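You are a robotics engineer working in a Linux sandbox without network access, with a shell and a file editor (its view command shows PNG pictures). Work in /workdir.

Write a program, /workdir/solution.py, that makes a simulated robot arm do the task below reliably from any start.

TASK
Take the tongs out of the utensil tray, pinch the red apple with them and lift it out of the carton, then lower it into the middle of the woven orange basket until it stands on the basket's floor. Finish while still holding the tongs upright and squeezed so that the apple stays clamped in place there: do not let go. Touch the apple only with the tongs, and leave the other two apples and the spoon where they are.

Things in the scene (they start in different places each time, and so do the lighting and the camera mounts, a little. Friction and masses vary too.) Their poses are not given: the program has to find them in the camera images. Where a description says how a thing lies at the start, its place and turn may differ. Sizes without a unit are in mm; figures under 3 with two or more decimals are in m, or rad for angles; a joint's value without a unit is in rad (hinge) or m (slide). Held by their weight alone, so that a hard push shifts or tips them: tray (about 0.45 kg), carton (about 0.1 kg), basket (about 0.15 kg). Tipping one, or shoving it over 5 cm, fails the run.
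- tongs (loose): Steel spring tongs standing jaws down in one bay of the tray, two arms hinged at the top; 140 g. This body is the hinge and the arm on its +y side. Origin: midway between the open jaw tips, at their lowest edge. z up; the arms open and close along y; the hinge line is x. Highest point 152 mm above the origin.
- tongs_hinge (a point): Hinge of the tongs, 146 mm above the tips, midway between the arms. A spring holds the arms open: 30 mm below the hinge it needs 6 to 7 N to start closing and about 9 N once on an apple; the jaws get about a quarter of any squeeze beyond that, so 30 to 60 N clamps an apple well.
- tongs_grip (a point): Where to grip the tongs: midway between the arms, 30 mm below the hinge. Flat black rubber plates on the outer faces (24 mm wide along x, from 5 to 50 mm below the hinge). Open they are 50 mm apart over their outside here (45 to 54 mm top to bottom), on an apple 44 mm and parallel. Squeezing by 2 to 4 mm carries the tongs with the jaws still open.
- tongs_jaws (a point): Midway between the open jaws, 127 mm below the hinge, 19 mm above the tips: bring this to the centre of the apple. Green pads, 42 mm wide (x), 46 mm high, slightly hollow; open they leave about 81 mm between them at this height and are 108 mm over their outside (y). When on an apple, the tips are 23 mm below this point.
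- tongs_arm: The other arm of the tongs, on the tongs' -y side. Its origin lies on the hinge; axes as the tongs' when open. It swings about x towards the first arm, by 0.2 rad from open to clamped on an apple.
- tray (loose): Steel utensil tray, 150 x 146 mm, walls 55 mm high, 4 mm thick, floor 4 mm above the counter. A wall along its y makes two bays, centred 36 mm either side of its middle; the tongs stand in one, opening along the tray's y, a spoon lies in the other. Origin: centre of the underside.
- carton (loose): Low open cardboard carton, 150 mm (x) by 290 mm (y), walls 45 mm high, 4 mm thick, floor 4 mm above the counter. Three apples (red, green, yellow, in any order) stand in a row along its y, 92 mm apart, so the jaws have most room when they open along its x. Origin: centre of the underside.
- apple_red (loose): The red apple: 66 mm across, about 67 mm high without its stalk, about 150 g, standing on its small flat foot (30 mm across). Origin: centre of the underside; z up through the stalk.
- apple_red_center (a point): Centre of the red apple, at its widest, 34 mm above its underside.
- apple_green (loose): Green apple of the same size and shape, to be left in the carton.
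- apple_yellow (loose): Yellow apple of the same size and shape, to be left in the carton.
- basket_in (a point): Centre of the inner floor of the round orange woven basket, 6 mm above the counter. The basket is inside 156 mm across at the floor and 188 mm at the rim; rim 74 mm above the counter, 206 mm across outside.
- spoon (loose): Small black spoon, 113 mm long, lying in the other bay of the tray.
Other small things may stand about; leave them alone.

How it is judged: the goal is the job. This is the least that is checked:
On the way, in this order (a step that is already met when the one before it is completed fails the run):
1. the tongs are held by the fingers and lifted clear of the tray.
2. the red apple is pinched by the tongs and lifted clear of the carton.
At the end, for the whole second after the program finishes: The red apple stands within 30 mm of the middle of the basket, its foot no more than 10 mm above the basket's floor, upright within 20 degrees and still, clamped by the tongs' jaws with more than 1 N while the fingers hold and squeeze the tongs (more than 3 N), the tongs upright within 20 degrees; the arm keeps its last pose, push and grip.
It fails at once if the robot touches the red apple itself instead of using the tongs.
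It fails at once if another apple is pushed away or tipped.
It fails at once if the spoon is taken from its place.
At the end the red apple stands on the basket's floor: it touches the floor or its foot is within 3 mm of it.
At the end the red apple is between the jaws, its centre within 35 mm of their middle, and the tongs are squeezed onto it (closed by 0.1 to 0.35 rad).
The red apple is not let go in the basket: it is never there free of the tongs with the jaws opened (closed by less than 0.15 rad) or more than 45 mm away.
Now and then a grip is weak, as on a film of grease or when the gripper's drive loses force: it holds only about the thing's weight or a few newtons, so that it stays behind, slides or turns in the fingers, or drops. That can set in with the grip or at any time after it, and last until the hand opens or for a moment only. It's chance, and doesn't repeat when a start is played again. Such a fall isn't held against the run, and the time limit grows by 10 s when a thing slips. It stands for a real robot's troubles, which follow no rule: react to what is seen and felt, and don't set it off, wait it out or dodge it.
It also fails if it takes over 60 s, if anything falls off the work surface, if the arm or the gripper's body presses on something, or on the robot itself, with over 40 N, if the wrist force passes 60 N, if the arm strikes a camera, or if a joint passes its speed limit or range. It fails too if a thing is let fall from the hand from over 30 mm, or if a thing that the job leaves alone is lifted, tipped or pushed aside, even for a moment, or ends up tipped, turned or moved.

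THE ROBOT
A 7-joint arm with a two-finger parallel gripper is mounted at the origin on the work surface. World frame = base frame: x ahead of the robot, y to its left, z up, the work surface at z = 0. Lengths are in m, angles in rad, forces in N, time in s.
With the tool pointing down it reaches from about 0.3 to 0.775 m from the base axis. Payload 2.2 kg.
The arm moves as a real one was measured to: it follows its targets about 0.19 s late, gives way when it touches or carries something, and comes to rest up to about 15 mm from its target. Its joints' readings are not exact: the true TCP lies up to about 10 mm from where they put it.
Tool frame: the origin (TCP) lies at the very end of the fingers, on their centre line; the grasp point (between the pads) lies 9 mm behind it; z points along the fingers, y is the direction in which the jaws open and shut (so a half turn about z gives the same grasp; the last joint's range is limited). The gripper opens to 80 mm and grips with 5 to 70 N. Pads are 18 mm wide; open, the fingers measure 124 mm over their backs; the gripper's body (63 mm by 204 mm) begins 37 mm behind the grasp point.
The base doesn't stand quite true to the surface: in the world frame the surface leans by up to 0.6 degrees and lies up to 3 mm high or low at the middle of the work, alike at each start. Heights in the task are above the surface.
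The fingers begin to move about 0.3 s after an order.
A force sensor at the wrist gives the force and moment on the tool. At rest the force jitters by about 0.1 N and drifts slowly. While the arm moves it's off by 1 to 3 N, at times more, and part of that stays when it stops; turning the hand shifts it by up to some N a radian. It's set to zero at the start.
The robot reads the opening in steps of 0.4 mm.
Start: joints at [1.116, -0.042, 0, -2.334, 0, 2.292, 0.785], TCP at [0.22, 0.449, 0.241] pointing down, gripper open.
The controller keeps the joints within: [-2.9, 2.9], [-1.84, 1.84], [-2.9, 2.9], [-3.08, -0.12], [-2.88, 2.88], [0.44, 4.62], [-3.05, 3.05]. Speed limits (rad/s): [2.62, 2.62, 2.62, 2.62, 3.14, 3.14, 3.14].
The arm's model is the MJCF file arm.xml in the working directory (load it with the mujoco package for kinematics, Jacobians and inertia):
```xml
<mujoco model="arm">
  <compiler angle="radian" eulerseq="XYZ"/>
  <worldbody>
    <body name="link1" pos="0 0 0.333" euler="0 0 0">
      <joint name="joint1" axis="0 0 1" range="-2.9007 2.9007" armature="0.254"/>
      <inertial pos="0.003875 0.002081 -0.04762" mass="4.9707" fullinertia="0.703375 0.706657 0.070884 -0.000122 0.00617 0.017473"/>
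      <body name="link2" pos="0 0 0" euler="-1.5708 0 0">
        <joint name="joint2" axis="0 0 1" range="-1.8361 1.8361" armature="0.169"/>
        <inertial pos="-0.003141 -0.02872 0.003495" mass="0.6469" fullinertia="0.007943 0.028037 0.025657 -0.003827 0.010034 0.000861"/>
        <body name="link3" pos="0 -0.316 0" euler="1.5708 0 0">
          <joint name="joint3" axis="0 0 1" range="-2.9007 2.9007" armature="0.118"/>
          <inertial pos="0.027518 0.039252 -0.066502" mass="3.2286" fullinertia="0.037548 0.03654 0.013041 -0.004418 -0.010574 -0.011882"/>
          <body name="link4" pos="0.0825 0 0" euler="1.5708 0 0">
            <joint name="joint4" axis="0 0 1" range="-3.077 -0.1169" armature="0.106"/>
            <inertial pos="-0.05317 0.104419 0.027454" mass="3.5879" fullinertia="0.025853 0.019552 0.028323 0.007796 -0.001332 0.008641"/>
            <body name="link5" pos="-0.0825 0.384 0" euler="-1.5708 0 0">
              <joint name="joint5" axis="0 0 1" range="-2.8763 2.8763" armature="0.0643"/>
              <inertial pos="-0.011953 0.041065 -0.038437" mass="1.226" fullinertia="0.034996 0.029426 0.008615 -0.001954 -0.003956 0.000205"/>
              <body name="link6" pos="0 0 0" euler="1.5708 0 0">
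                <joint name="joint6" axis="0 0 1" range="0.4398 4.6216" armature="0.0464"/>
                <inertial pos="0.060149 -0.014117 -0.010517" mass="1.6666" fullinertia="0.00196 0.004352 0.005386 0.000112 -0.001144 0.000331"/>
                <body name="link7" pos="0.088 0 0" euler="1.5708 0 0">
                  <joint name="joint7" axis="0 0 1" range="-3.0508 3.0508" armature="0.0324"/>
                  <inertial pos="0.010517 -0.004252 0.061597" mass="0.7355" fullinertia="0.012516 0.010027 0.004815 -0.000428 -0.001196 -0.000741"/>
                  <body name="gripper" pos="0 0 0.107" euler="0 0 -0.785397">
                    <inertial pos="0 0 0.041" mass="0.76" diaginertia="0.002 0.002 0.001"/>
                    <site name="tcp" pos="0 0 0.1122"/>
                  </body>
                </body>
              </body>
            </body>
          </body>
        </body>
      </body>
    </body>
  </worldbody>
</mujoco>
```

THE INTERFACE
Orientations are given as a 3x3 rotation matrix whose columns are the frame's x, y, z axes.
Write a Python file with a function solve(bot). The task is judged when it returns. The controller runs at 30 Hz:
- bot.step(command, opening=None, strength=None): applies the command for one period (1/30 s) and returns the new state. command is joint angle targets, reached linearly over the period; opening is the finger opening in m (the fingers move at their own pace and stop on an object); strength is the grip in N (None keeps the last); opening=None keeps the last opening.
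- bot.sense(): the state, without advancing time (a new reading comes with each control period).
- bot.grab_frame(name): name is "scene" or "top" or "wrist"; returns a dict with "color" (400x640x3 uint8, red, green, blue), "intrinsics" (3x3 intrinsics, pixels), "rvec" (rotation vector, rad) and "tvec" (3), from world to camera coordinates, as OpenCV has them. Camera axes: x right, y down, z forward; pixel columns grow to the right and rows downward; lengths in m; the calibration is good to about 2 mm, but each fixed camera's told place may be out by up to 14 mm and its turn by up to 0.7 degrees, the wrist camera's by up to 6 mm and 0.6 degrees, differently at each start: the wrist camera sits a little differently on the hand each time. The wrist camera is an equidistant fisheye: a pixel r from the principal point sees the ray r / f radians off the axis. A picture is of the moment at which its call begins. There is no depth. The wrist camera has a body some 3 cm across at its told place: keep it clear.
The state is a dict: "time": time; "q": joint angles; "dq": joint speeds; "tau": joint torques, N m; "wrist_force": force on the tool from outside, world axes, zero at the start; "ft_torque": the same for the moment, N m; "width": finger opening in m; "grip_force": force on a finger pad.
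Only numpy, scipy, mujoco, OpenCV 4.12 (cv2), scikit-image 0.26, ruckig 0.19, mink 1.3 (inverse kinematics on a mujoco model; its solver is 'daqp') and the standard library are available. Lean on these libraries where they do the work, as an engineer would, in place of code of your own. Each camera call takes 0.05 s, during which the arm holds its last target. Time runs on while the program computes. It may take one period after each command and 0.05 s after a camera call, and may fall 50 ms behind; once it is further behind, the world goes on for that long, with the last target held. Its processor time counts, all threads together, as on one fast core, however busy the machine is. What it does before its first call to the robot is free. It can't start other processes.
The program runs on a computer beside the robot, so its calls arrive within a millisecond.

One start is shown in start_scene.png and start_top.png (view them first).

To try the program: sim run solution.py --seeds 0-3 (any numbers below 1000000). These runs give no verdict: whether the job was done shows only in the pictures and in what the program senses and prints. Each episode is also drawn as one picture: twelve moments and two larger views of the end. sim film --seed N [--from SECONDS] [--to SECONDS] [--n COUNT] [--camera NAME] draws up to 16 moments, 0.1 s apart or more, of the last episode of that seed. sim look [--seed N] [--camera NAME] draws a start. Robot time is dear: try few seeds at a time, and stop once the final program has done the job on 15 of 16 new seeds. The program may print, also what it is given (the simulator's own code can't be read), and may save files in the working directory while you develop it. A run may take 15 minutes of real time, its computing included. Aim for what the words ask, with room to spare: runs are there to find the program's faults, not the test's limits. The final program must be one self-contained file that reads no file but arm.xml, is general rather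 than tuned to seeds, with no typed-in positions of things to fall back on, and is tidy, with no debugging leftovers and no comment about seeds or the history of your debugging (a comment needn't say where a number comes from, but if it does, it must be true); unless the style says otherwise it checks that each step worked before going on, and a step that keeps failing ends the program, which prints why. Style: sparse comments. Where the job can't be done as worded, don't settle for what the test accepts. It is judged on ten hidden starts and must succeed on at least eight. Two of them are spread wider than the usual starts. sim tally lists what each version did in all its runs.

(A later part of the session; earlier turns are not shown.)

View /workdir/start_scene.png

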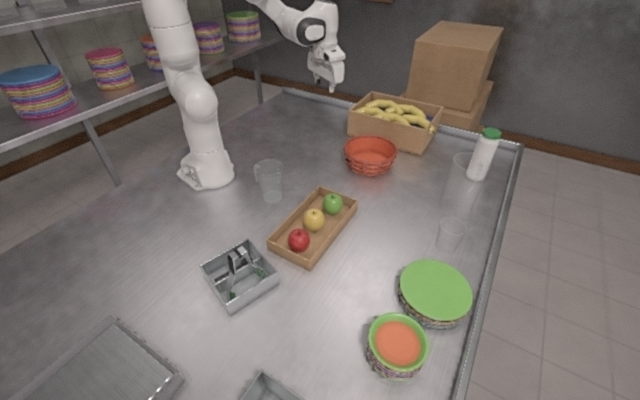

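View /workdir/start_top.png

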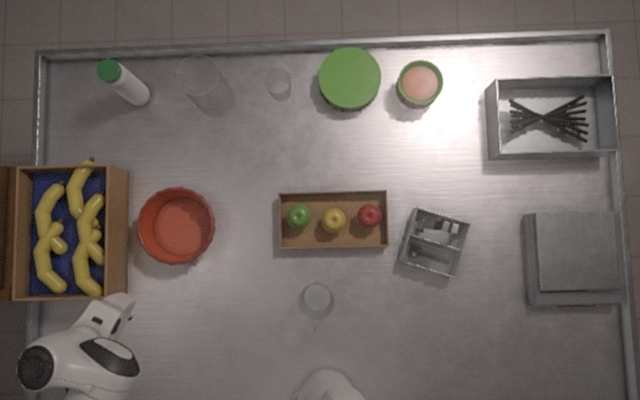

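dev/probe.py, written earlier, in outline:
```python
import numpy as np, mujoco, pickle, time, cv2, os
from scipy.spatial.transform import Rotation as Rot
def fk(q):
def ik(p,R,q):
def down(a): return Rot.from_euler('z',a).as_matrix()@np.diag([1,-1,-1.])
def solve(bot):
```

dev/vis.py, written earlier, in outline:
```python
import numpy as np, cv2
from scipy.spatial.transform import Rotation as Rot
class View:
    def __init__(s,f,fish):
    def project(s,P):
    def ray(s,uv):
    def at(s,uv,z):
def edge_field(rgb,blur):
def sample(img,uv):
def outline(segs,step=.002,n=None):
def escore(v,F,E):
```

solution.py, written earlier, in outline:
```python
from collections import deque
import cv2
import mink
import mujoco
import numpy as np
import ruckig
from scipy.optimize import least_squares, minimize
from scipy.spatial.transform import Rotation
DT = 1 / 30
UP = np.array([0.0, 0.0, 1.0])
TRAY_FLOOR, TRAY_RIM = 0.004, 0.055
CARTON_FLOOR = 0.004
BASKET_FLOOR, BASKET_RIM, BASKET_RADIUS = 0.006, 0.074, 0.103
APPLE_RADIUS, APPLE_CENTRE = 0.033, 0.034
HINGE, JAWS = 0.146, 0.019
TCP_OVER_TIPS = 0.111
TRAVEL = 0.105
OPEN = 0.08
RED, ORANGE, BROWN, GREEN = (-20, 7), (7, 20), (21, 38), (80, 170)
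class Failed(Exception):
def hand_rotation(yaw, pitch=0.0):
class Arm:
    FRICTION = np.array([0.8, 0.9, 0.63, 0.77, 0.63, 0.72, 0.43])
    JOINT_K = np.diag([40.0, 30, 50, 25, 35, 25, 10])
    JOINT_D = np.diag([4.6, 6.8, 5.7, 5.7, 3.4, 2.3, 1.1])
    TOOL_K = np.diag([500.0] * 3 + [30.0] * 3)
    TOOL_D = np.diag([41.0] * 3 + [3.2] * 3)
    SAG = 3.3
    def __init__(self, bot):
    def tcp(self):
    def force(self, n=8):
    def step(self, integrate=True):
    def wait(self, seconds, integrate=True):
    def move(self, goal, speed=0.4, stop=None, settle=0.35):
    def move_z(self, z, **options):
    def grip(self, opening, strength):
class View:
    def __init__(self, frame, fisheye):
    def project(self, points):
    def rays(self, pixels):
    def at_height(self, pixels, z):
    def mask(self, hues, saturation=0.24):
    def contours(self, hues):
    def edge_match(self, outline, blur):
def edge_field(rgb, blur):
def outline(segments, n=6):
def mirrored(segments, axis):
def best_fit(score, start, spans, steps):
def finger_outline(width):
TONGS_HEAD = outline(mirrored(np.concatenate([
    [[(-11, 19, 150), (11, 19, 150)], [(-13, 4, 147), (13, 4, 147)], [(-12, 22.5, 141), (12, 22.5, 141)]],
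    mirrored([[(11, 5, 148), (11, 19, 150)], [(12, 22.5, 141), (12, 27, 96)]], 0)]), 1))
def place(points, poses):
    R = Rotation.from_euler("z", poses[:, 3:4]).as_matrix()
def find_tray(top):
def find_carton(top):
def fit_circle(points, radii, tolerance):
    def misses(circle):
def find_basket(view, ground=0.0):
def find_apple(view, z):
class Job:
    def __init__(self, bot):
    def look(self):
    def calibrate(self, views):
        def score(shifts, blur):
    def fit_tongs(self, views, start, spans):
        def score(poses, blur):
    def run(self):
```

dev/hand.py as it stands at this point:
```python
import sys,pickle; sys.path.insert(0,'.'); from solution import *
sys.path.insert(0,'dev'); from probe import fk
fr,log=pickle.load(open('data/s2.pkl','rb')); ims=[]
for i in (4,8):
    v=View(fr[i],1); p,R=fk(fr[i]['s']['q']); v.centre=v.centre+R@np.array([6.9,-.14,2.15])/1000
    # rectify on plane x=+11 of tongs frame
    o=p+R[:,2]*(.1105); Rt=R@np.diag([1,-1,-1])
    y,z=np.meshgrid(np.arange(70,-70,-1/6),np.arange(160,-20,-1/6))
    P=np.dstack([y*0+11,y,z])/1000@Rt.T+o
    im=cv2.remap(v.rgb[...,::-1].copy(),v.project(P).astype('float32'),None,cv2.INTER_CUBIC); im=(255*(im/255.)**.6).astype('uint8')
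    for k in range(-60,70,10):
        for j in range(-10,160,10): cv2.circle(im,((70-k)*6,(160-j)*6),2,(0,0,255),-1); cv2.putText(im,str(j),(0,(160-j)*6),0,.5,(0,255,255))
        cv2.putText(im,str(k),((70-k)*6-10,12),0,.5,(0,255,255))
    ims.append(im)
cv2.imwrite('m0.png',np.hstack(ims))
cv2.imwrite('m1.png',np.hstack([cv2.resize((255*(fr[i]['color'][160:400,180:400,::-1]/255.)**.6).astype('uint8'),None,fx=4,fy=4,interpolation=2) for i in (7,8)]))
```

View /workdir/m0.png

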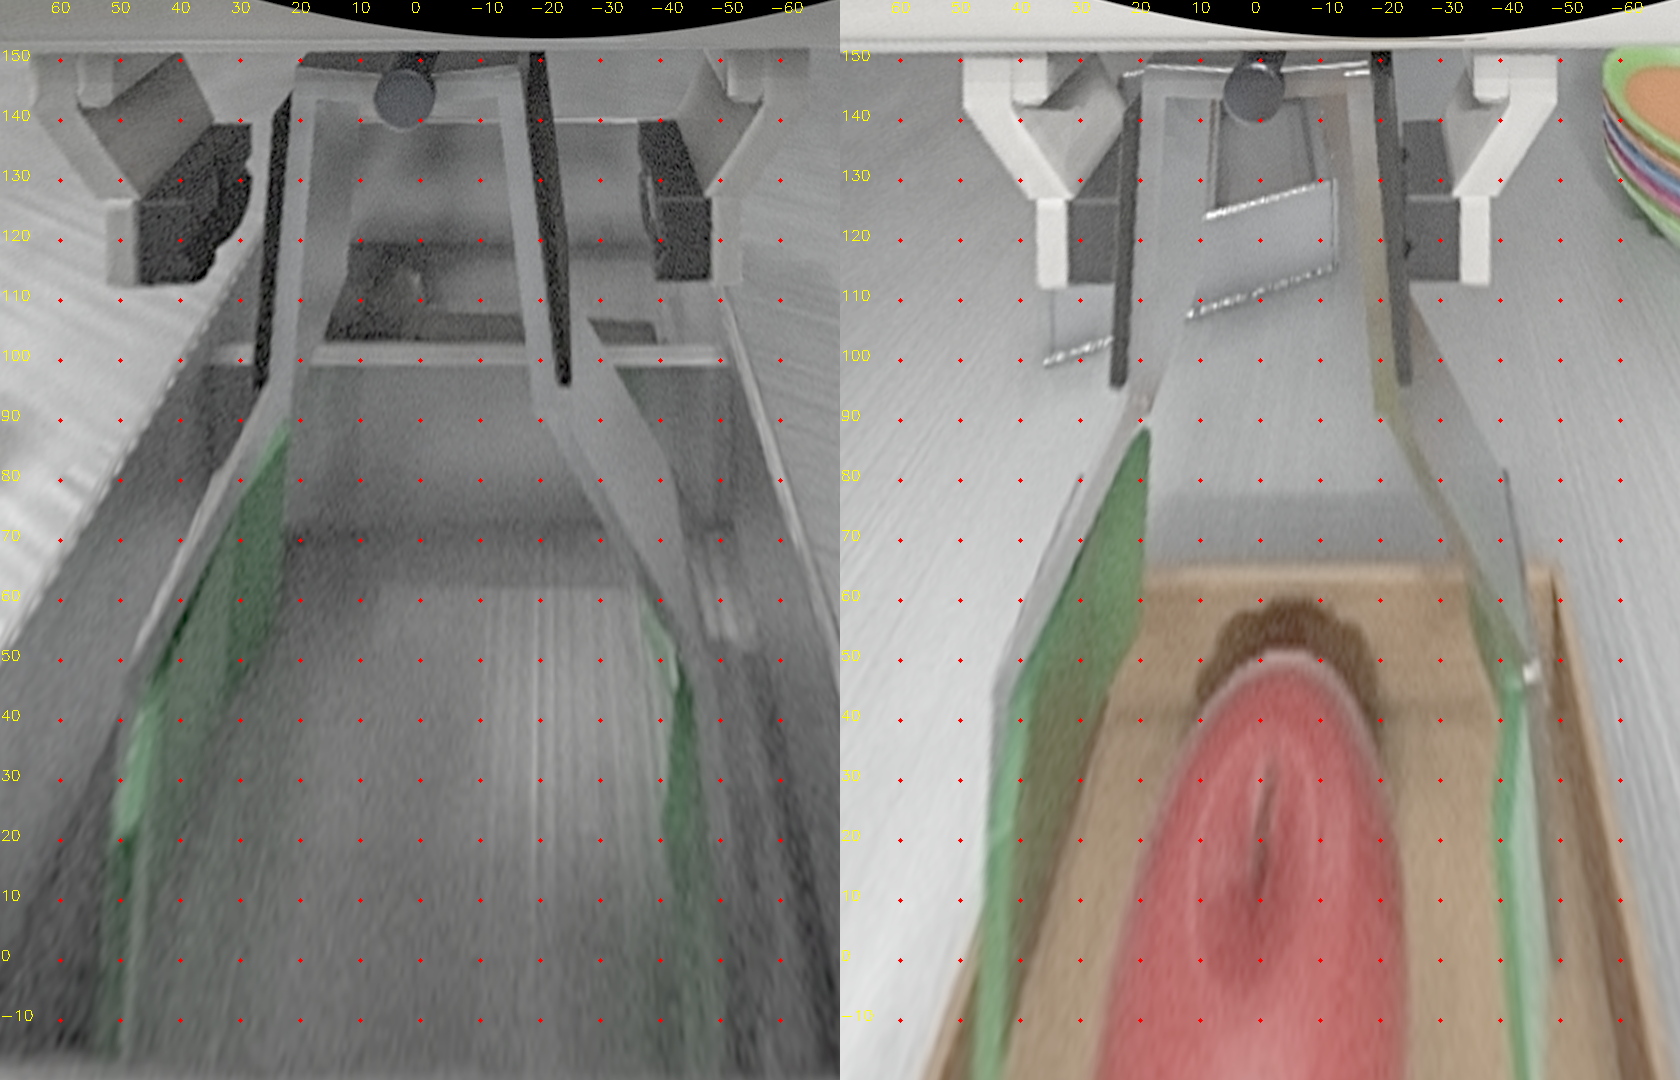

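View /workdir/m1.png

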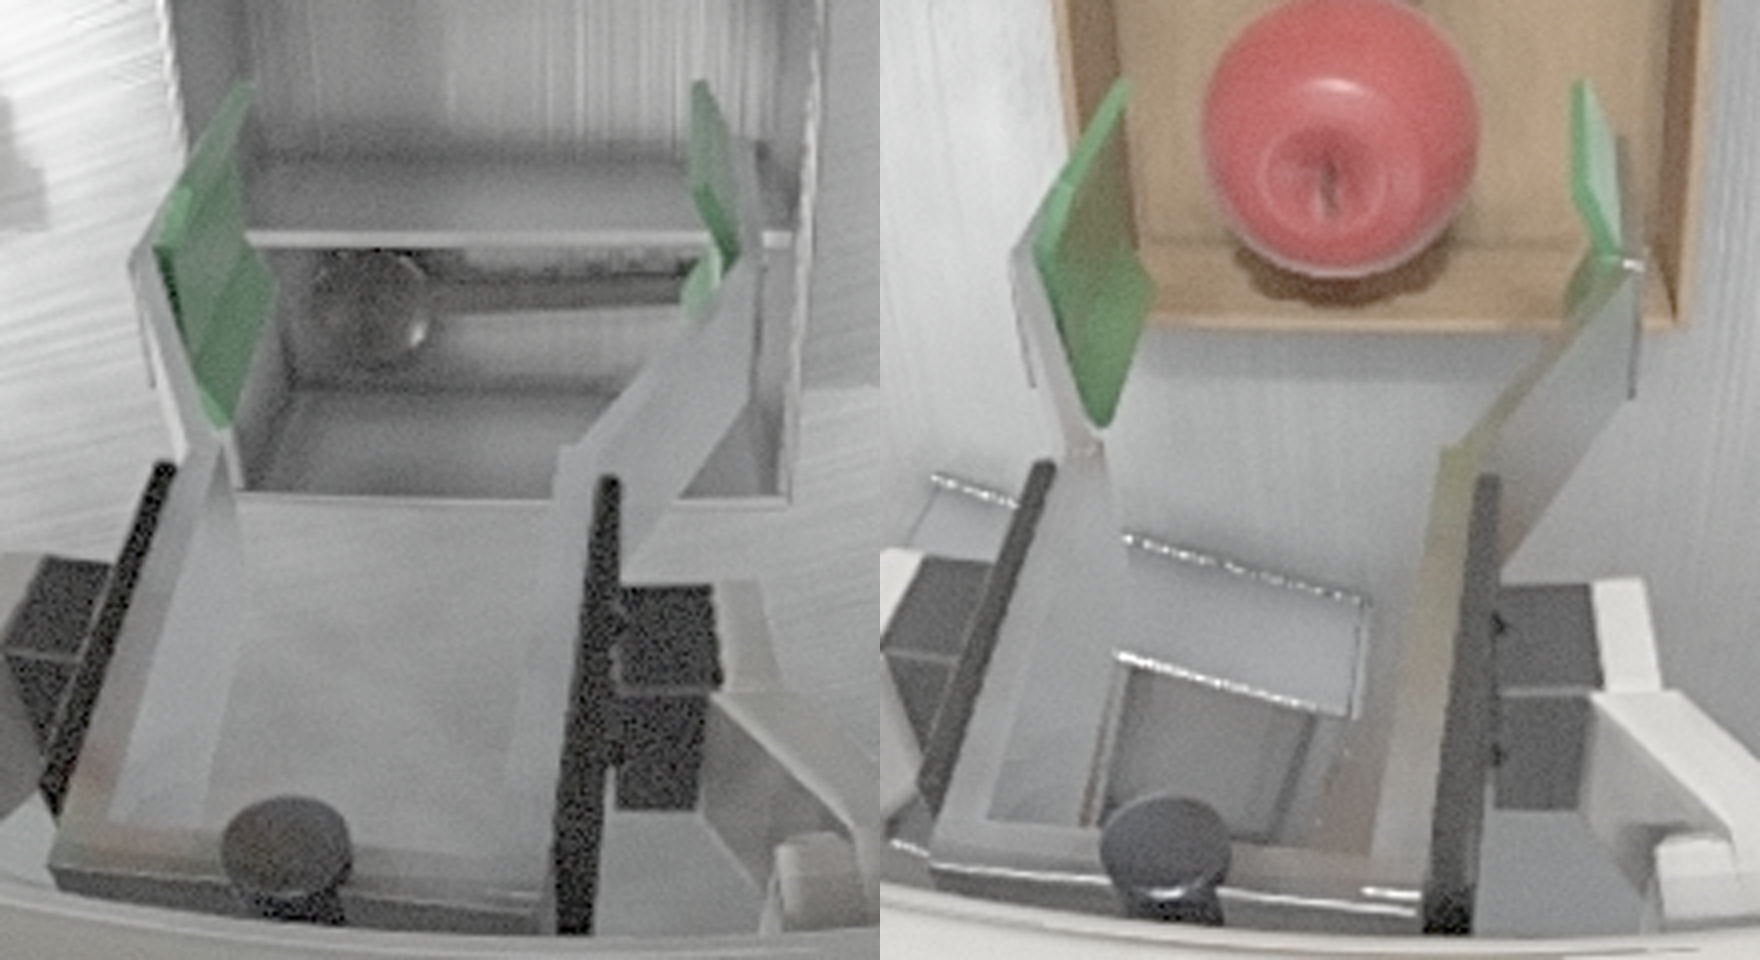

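```bash
cd /workdir; cat > dev/hand2.py <<'E'
import sys,pickle; sys.path.insert(0,'.'); from solution import *
sys.path.insert(0,'dev'); from probe import fk
np.set_printoptions(precision=2,suppress=True,linewidth=150)
fr,log=pickle.load(open('data/s2.pkl','rb')); V=[]
for i in (7,8,9,12,13):
    v=View(fr[i],1); p,R=fk(fr[i]['s']['q']); v.centre=v.centre+R@np.array([6.9,-.14,2.15])/1000
    Rt=R@np.diag([1,-1,-1]); v.centre=Rt.T@(v.centre-p); v.R=v.R@Rt; V.append(v)
    f=v.rgb.astype('float32'); g=(f[...,1]-np.maximum(f[...,0],f[...,2]))/(f[...,1]+10); v.g=View(fr[i],1); v.g.centre=v.centre; v.g.R=v.R
    v.g.rgb=cv2.cvtColor(v.mask((105,170),.15)*255,cv2.COLOR_GRAY2RGB)
ring=[(13,4.8*np.sin(a),146+4.8*np.cos(a)) for a in np.linspace(.8,np.pi,4)]
ARM=np.concatenate([outline([[(12,22.5,141),(12,27,96)],[(12,20,141),(12,24.5,96)],[(11,16.5,143),(11,21,93)]],8),outline([[(12,24.5,96),(12,27,96)]]+list(zip(ring,ring[1:])),3)],1)
def pad(p):
    yw,yc,xw,xc,zt,zb=p; P=lambda x,y,z:(x,y-.1*(z-19),z)
    return outline([[P(xw,yw,zb),P(xw,yw,zt)],[P(-xw,yw,zb),P(-xw,yw,zt)],[P(-xw,yw,zt),P(-xc,yc,zt)],[P(-xc,yc,zt),P(xc,yc,zt)],[P(xw,yw,zb),P(xc,yc,zb)],[P(xc,yc,zb),P(-xc,yc,zb)],[P(-xw,yw,zb),P(-xc,yc,zb)]])
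def held(E,x):
    x=np.atleast_2d(x); o=[]
    for s in (1,-1):
        R=Rotation.from_euler('YX',np.c_[x[:,3],x[:,4]-s*x[:,5]/2]).as_matrix()
        o.append(((E-[0,0,.146])*[1,s,1])@R.transpose(0,2,1)[:,None]+x[:,None,None,:3])
    return np.concatenate(o,2)
p=[40.5,45.5,21,8,44,0]; ims=[]
from vis import draw
for v,c in zip(V,(.07,.07,.07,.2,.2)):
    x,m=best_fit(lambda x,b:v.edge_match(held(ARM,x),b)+.5*v.g.edge_match(held(pad(p),x),b),np.array([0,0,.035,0,0,c]),[.006,0,.006,.1,0,0],[.002,.001,.002,.03,.02,.02])
    print(x*1000,m,v.edge_match(held(ARM,x),.7)); ims.append(draw(v,np.r_[held(ARM,x)[0,0],held(pad(p),x)[0,0]],(190,160,200,240)))
ims.append(cv2.resize(V[1].g.rgb[160:,190:390],None,fx=4,fy=4))
cv2.imwrite('m0.png',np.vstack([np.hstack(ims[:2]),np.hstack([ims[4],ims[5]])]))
E
python dev/hand2.py
```

View /workdir/m0.png

```text
[ -2.83   0.93  32.93  -2.65 -16.08  44.76] 0.6630841808966079 [0.48]
[ -4.39   1.47  31.5   -9.61 -17.53  21.67] 0.44864200335974497 [0.33]
[ -3.97   1.4   31.81  -4.68 -19.67  25.86] 0.5016468201156873 [0.36]
[ -2.97   0.77  34.64   7.79  -4.76 180.01] 0.4492305327242937 [0.35]
[ -2.44   0.91  34.93  15.01  -8.54 191.09] 0.45895518955066367 [0.42]
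```

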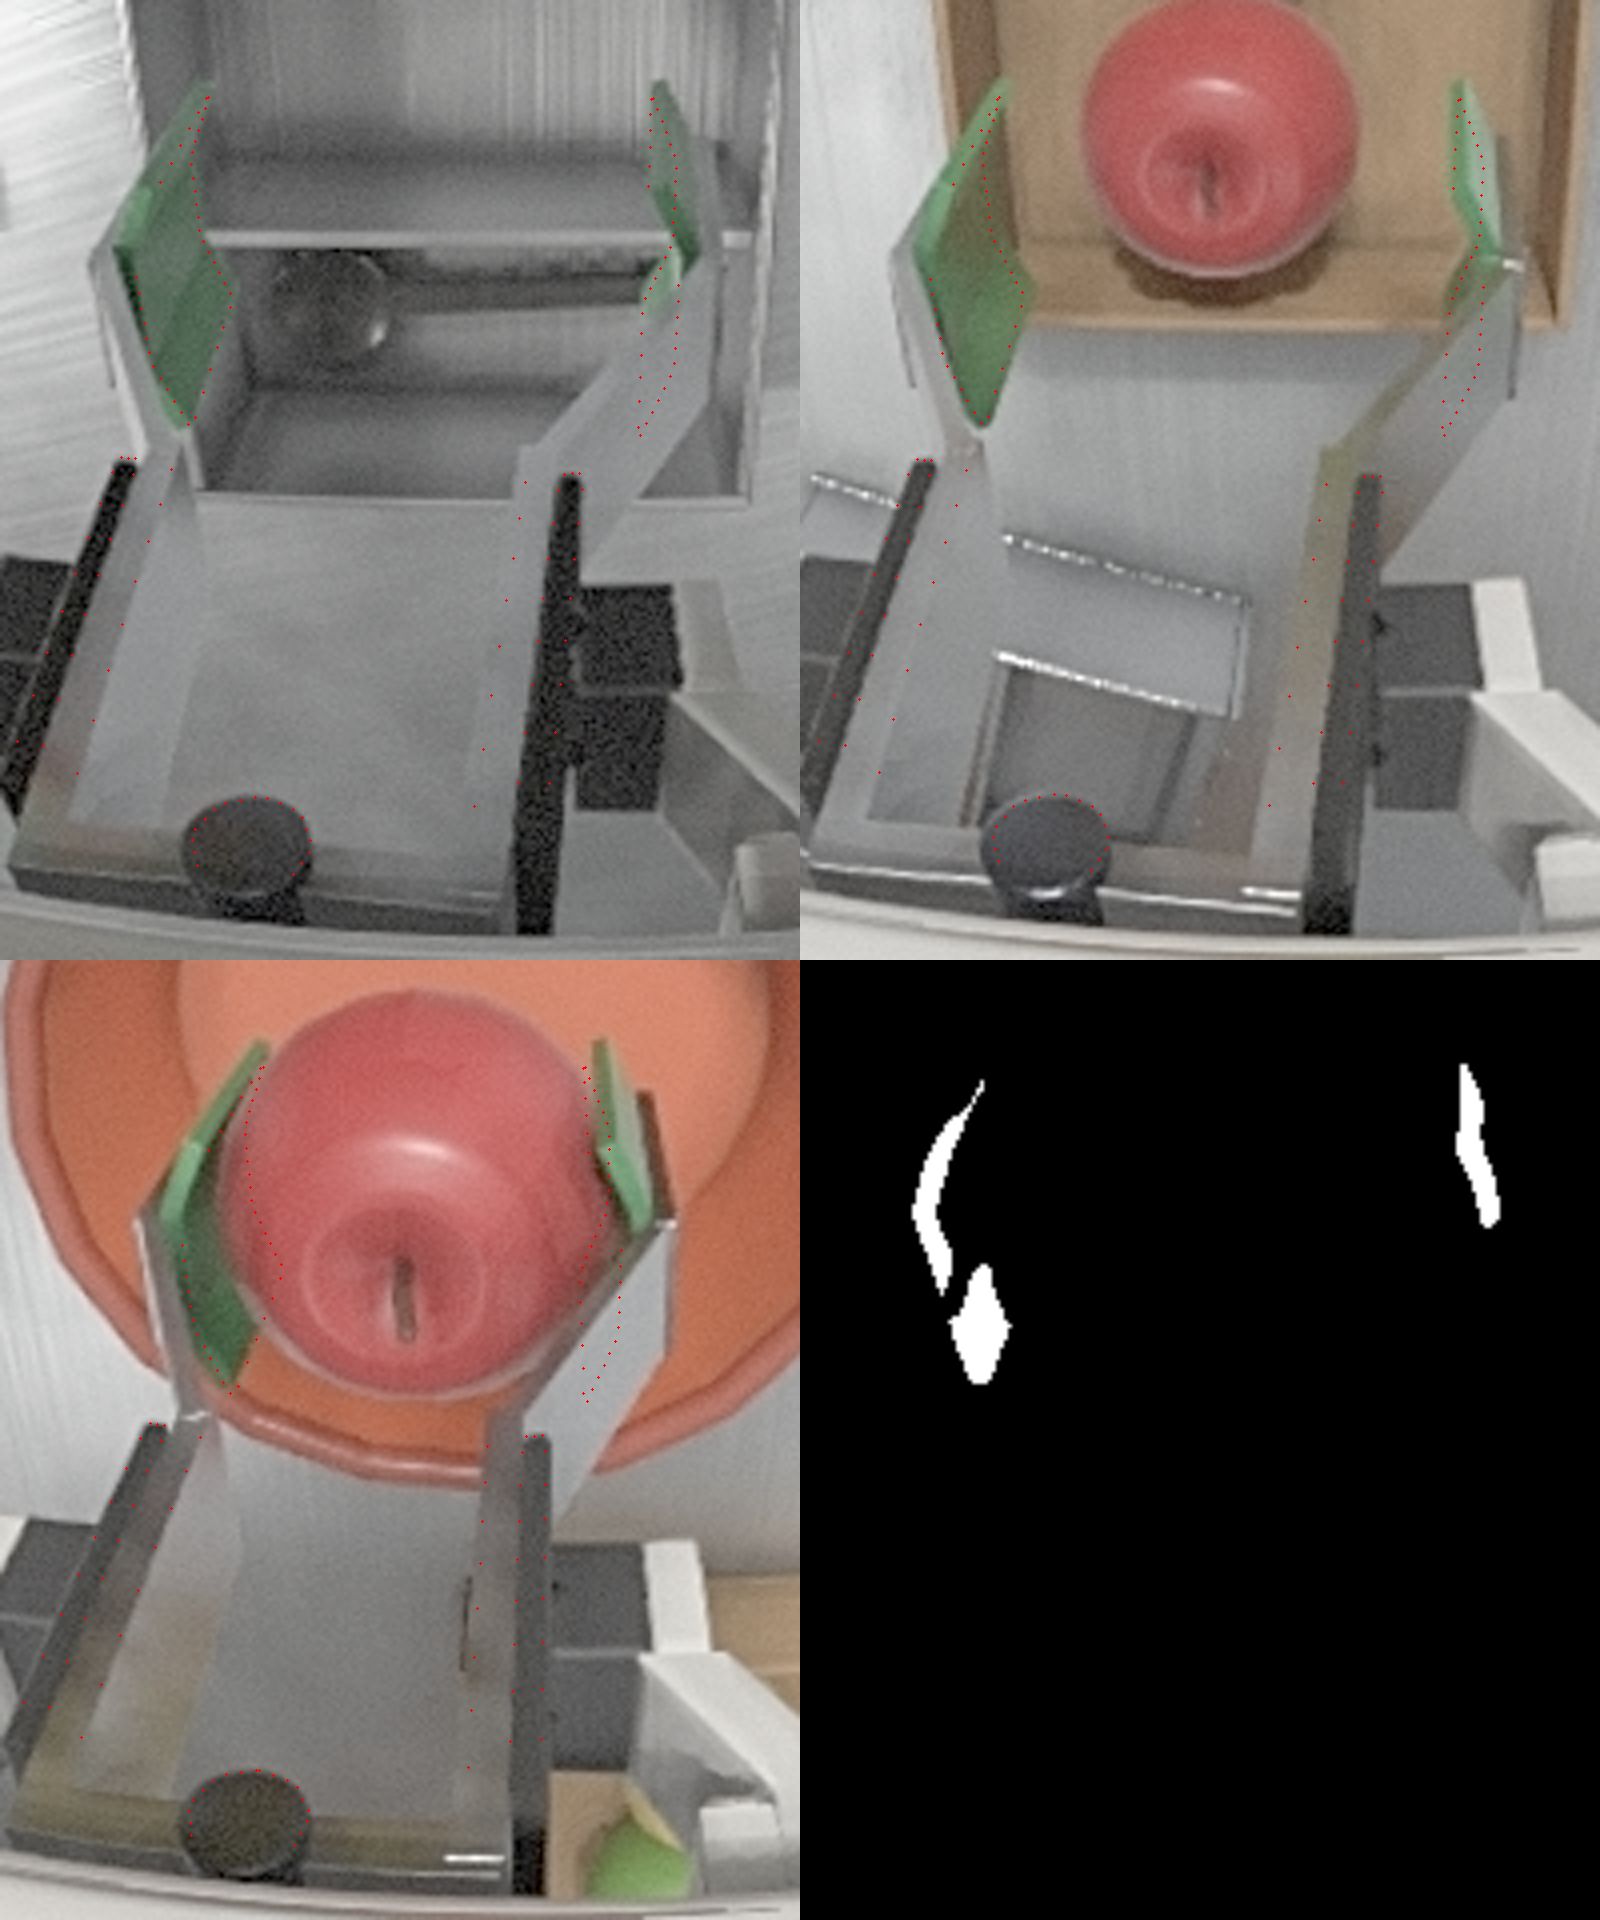

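```bash
cd /workdir; cat > dev/hand2.py <<'E'
import sys,pickle; sys.path.insert(0,'.'); from solution import *
sys.path.insert(0,'dev'); from probe import fk
np.set_printoptions(precision=2,suppress=True,linewidth=150)
fr,log=pickle.load(open('data/s2.pkl','rb')); V=[]
for i in (7,8,9,10,11,12,13,14):
    v=View(fr[i],1); p,R=fk(fr[i]['s']['q']); v.centre=v.centre+R@np.array([6.9,-.14,2.15])/1000
    Rt=R@np.diag([1,-1,-1]); v.centre=Rt.T@(v.centre-p); v.R=v.R@Rt; V.append(v)
    f=v.rgb.astype('float32'); g=(f[...,1]-f[...,0])/(f[...,1]+f[...,0]+20); v.g=View(fr[i],1); v.g.centre=v.centre; v.g.R=v.R
    v.g.rgb=cv2.cvtColor(np.clip(100+500*g,80,200).astype('uint8'),cv2.COLOR_GRAY2RGB)
def arm(p):
    px,pr,t,st,zt,zb=p
    ring=[(px,pr*np.sin(a),146+pr*np.cos(a)) for a in np.linspace(.8,np.pi,4)]
    return np.concatenate([outline([[(12,22.5,141),(12,27,96)],[(12,22.5-t,141),(12,27-t,96)],[(11,st,141),(11,st+4.5,96)]],8),outline([[(12,27-t,96),(12,27,96)]]+list(zip(ring,ring[1:])),3)],1)
def pad(p):
    yw,yc,xw,xc,zt,zb,th,sl=p; P=lambda x,y,z:(x,y-sl/100*(z-19),z)
    A=outline([[P(xw,yw,zb),P(xw,yw,zt)],[P(xw,yw+th,zb),P(xw,yw+th,zt)]],8)
    B=outline([[P(xw,yw,zb),P(xw,yw+th,zb)],[P(xw,yw+th,zt),P(xc,yc+th,zt)]],3)
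    C=outline([[P(-xw,yw,20),P(-xw,yw,zt)],[P(-xw,yw+th,zt),P(-xc,yc+th,zt)]],5)
    return np.concatenate([A,B],1),C
def held(E,x,sides=(1,-1)):
    x=np.atleast_2d(x); o=[]
    for s in sides:
        R=Rotation.from_euler('YX',np.c_[x[:,3],x[:,4]-s*x[:,5]/2]).as_matrix()
        o.append(((E-[0,0,.146])*[1,s,1])@R.transpose(0,2,1)[:,None]+x[:,None,None,:3])
    return np.concatenate(o,2)
def pads(p,x): A,C=pad(p); return np.concatenate([held(A,x),held(C,x,(1,))],2)
z=np.r_[13,4.8,2.5,16.5,141,96, 41.5,46,22,8,44,-1,3,10, -1,0.5,34,0,-1,5, -1,.5,34.5,0,-.5,19]
S=np.array([1e-3]*3+[1e-2]*3); z0=z.copy()
def cost(z,b):
    c=0; A=arm(z[:6]); P=pad(z[6:14])
    for k in (0,1):
        x=z[14+6*k:20+6*k]*S; a=held(A,x); p=np.concatenate([held(P[0],x),held(P[1],x,(1,))],2)
        for v in V[4*k:4*k+4]: c-=v.edge_match(a,b)[0]+.5*v.g.edge_match(p,b)[0]
    return c/8+2e-4*((z-z0)**2).sum()
for b in (1.6,.7):
    r=minimize(cost,z,args=(b,),method='BFGS',options=dict(eps=.15,maxiter=60)); z=r.x; print(z[:6],z[6:14],z[14:],r.fun)
ims=[]
from vis import draw
for k,v in enumerate(V):
    x=z[14+6*(k//4):20+6*(k//4)]*S; A=arm(z[:6])
    y,m=best_fit(lambda x,b:v.edge_match(held(A,x),b)+.5*v.g.edge_match(pads(z[6:14],x),b),np.array([0,0,.035,0,0,x[5]]),[.006,0,.006,.1,0,0],[.002,.001,.002,.03,.02,.02])
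    print(y*1000,m)
    ims.append(draw(v,np.r_[held(A,x)[0,0],pads(z[6:14],x)[0,0]],(190,160,200,240)))
cv2.imwrite('m0.png',np.vstack([np.hstack(ims[:2]),np.hstack([ims[6],cv2.resize(V[1].g.rgb[160:,190:390],None,fx=4,fy=4)])]))
E
python dev/hand2.py
```

View /workdir/m0.png

```text
[ 13.23   5.12   2.59  15.74 140.99  95.99] [41.31 45.78 21.    8.42 42.91 -0.95  2.9  10.01] [-2.33  1.01 33.86 -0.6  -1.7   5.54 -2.44  0.96 35.25 -0.3  -1.98 18.4 ] -0.4827235460553666
[ 13.27   5.25   2.56  15.72 140.99  95.99] [40.98 45.87 20.87  8.5  42.85 -0.96  3.07  9.98] [-2.49  0.98 33.78 -0.76 -1.77  5.42 -2.68  0.96 35.12 -0.34 -1.78 18.6 ] -0.6440834360477085
[ -2.43   1.02  33.77  -7.7  -19.78  52.63] 0.6691473726617801
[ -2.65   1.1   34.08 -13.93 -18.78  55.92] 0.6353043011879058
[ -2.72   1.13  33.76 -13.07 -19.17  55.59] 0.6679428535914671
[ -2.7    1.17  33.51  -7.92 -17.83  52.29] 0.7000386591208603
[ -2.64   1.04  35.22  -7.4  -18.41 187.13] 0.7397258003462652
[ -2.6    0.86  35.39  -9.57 -17.   190.42] 0.6900824045003892
[ -2.42   1.15  35.42   1.66 -19.42 183.87] 0.6709136604434233
[ -1.03   0.49  36.52  12.69  -4.71 205.38] 0.45702174315888344
```

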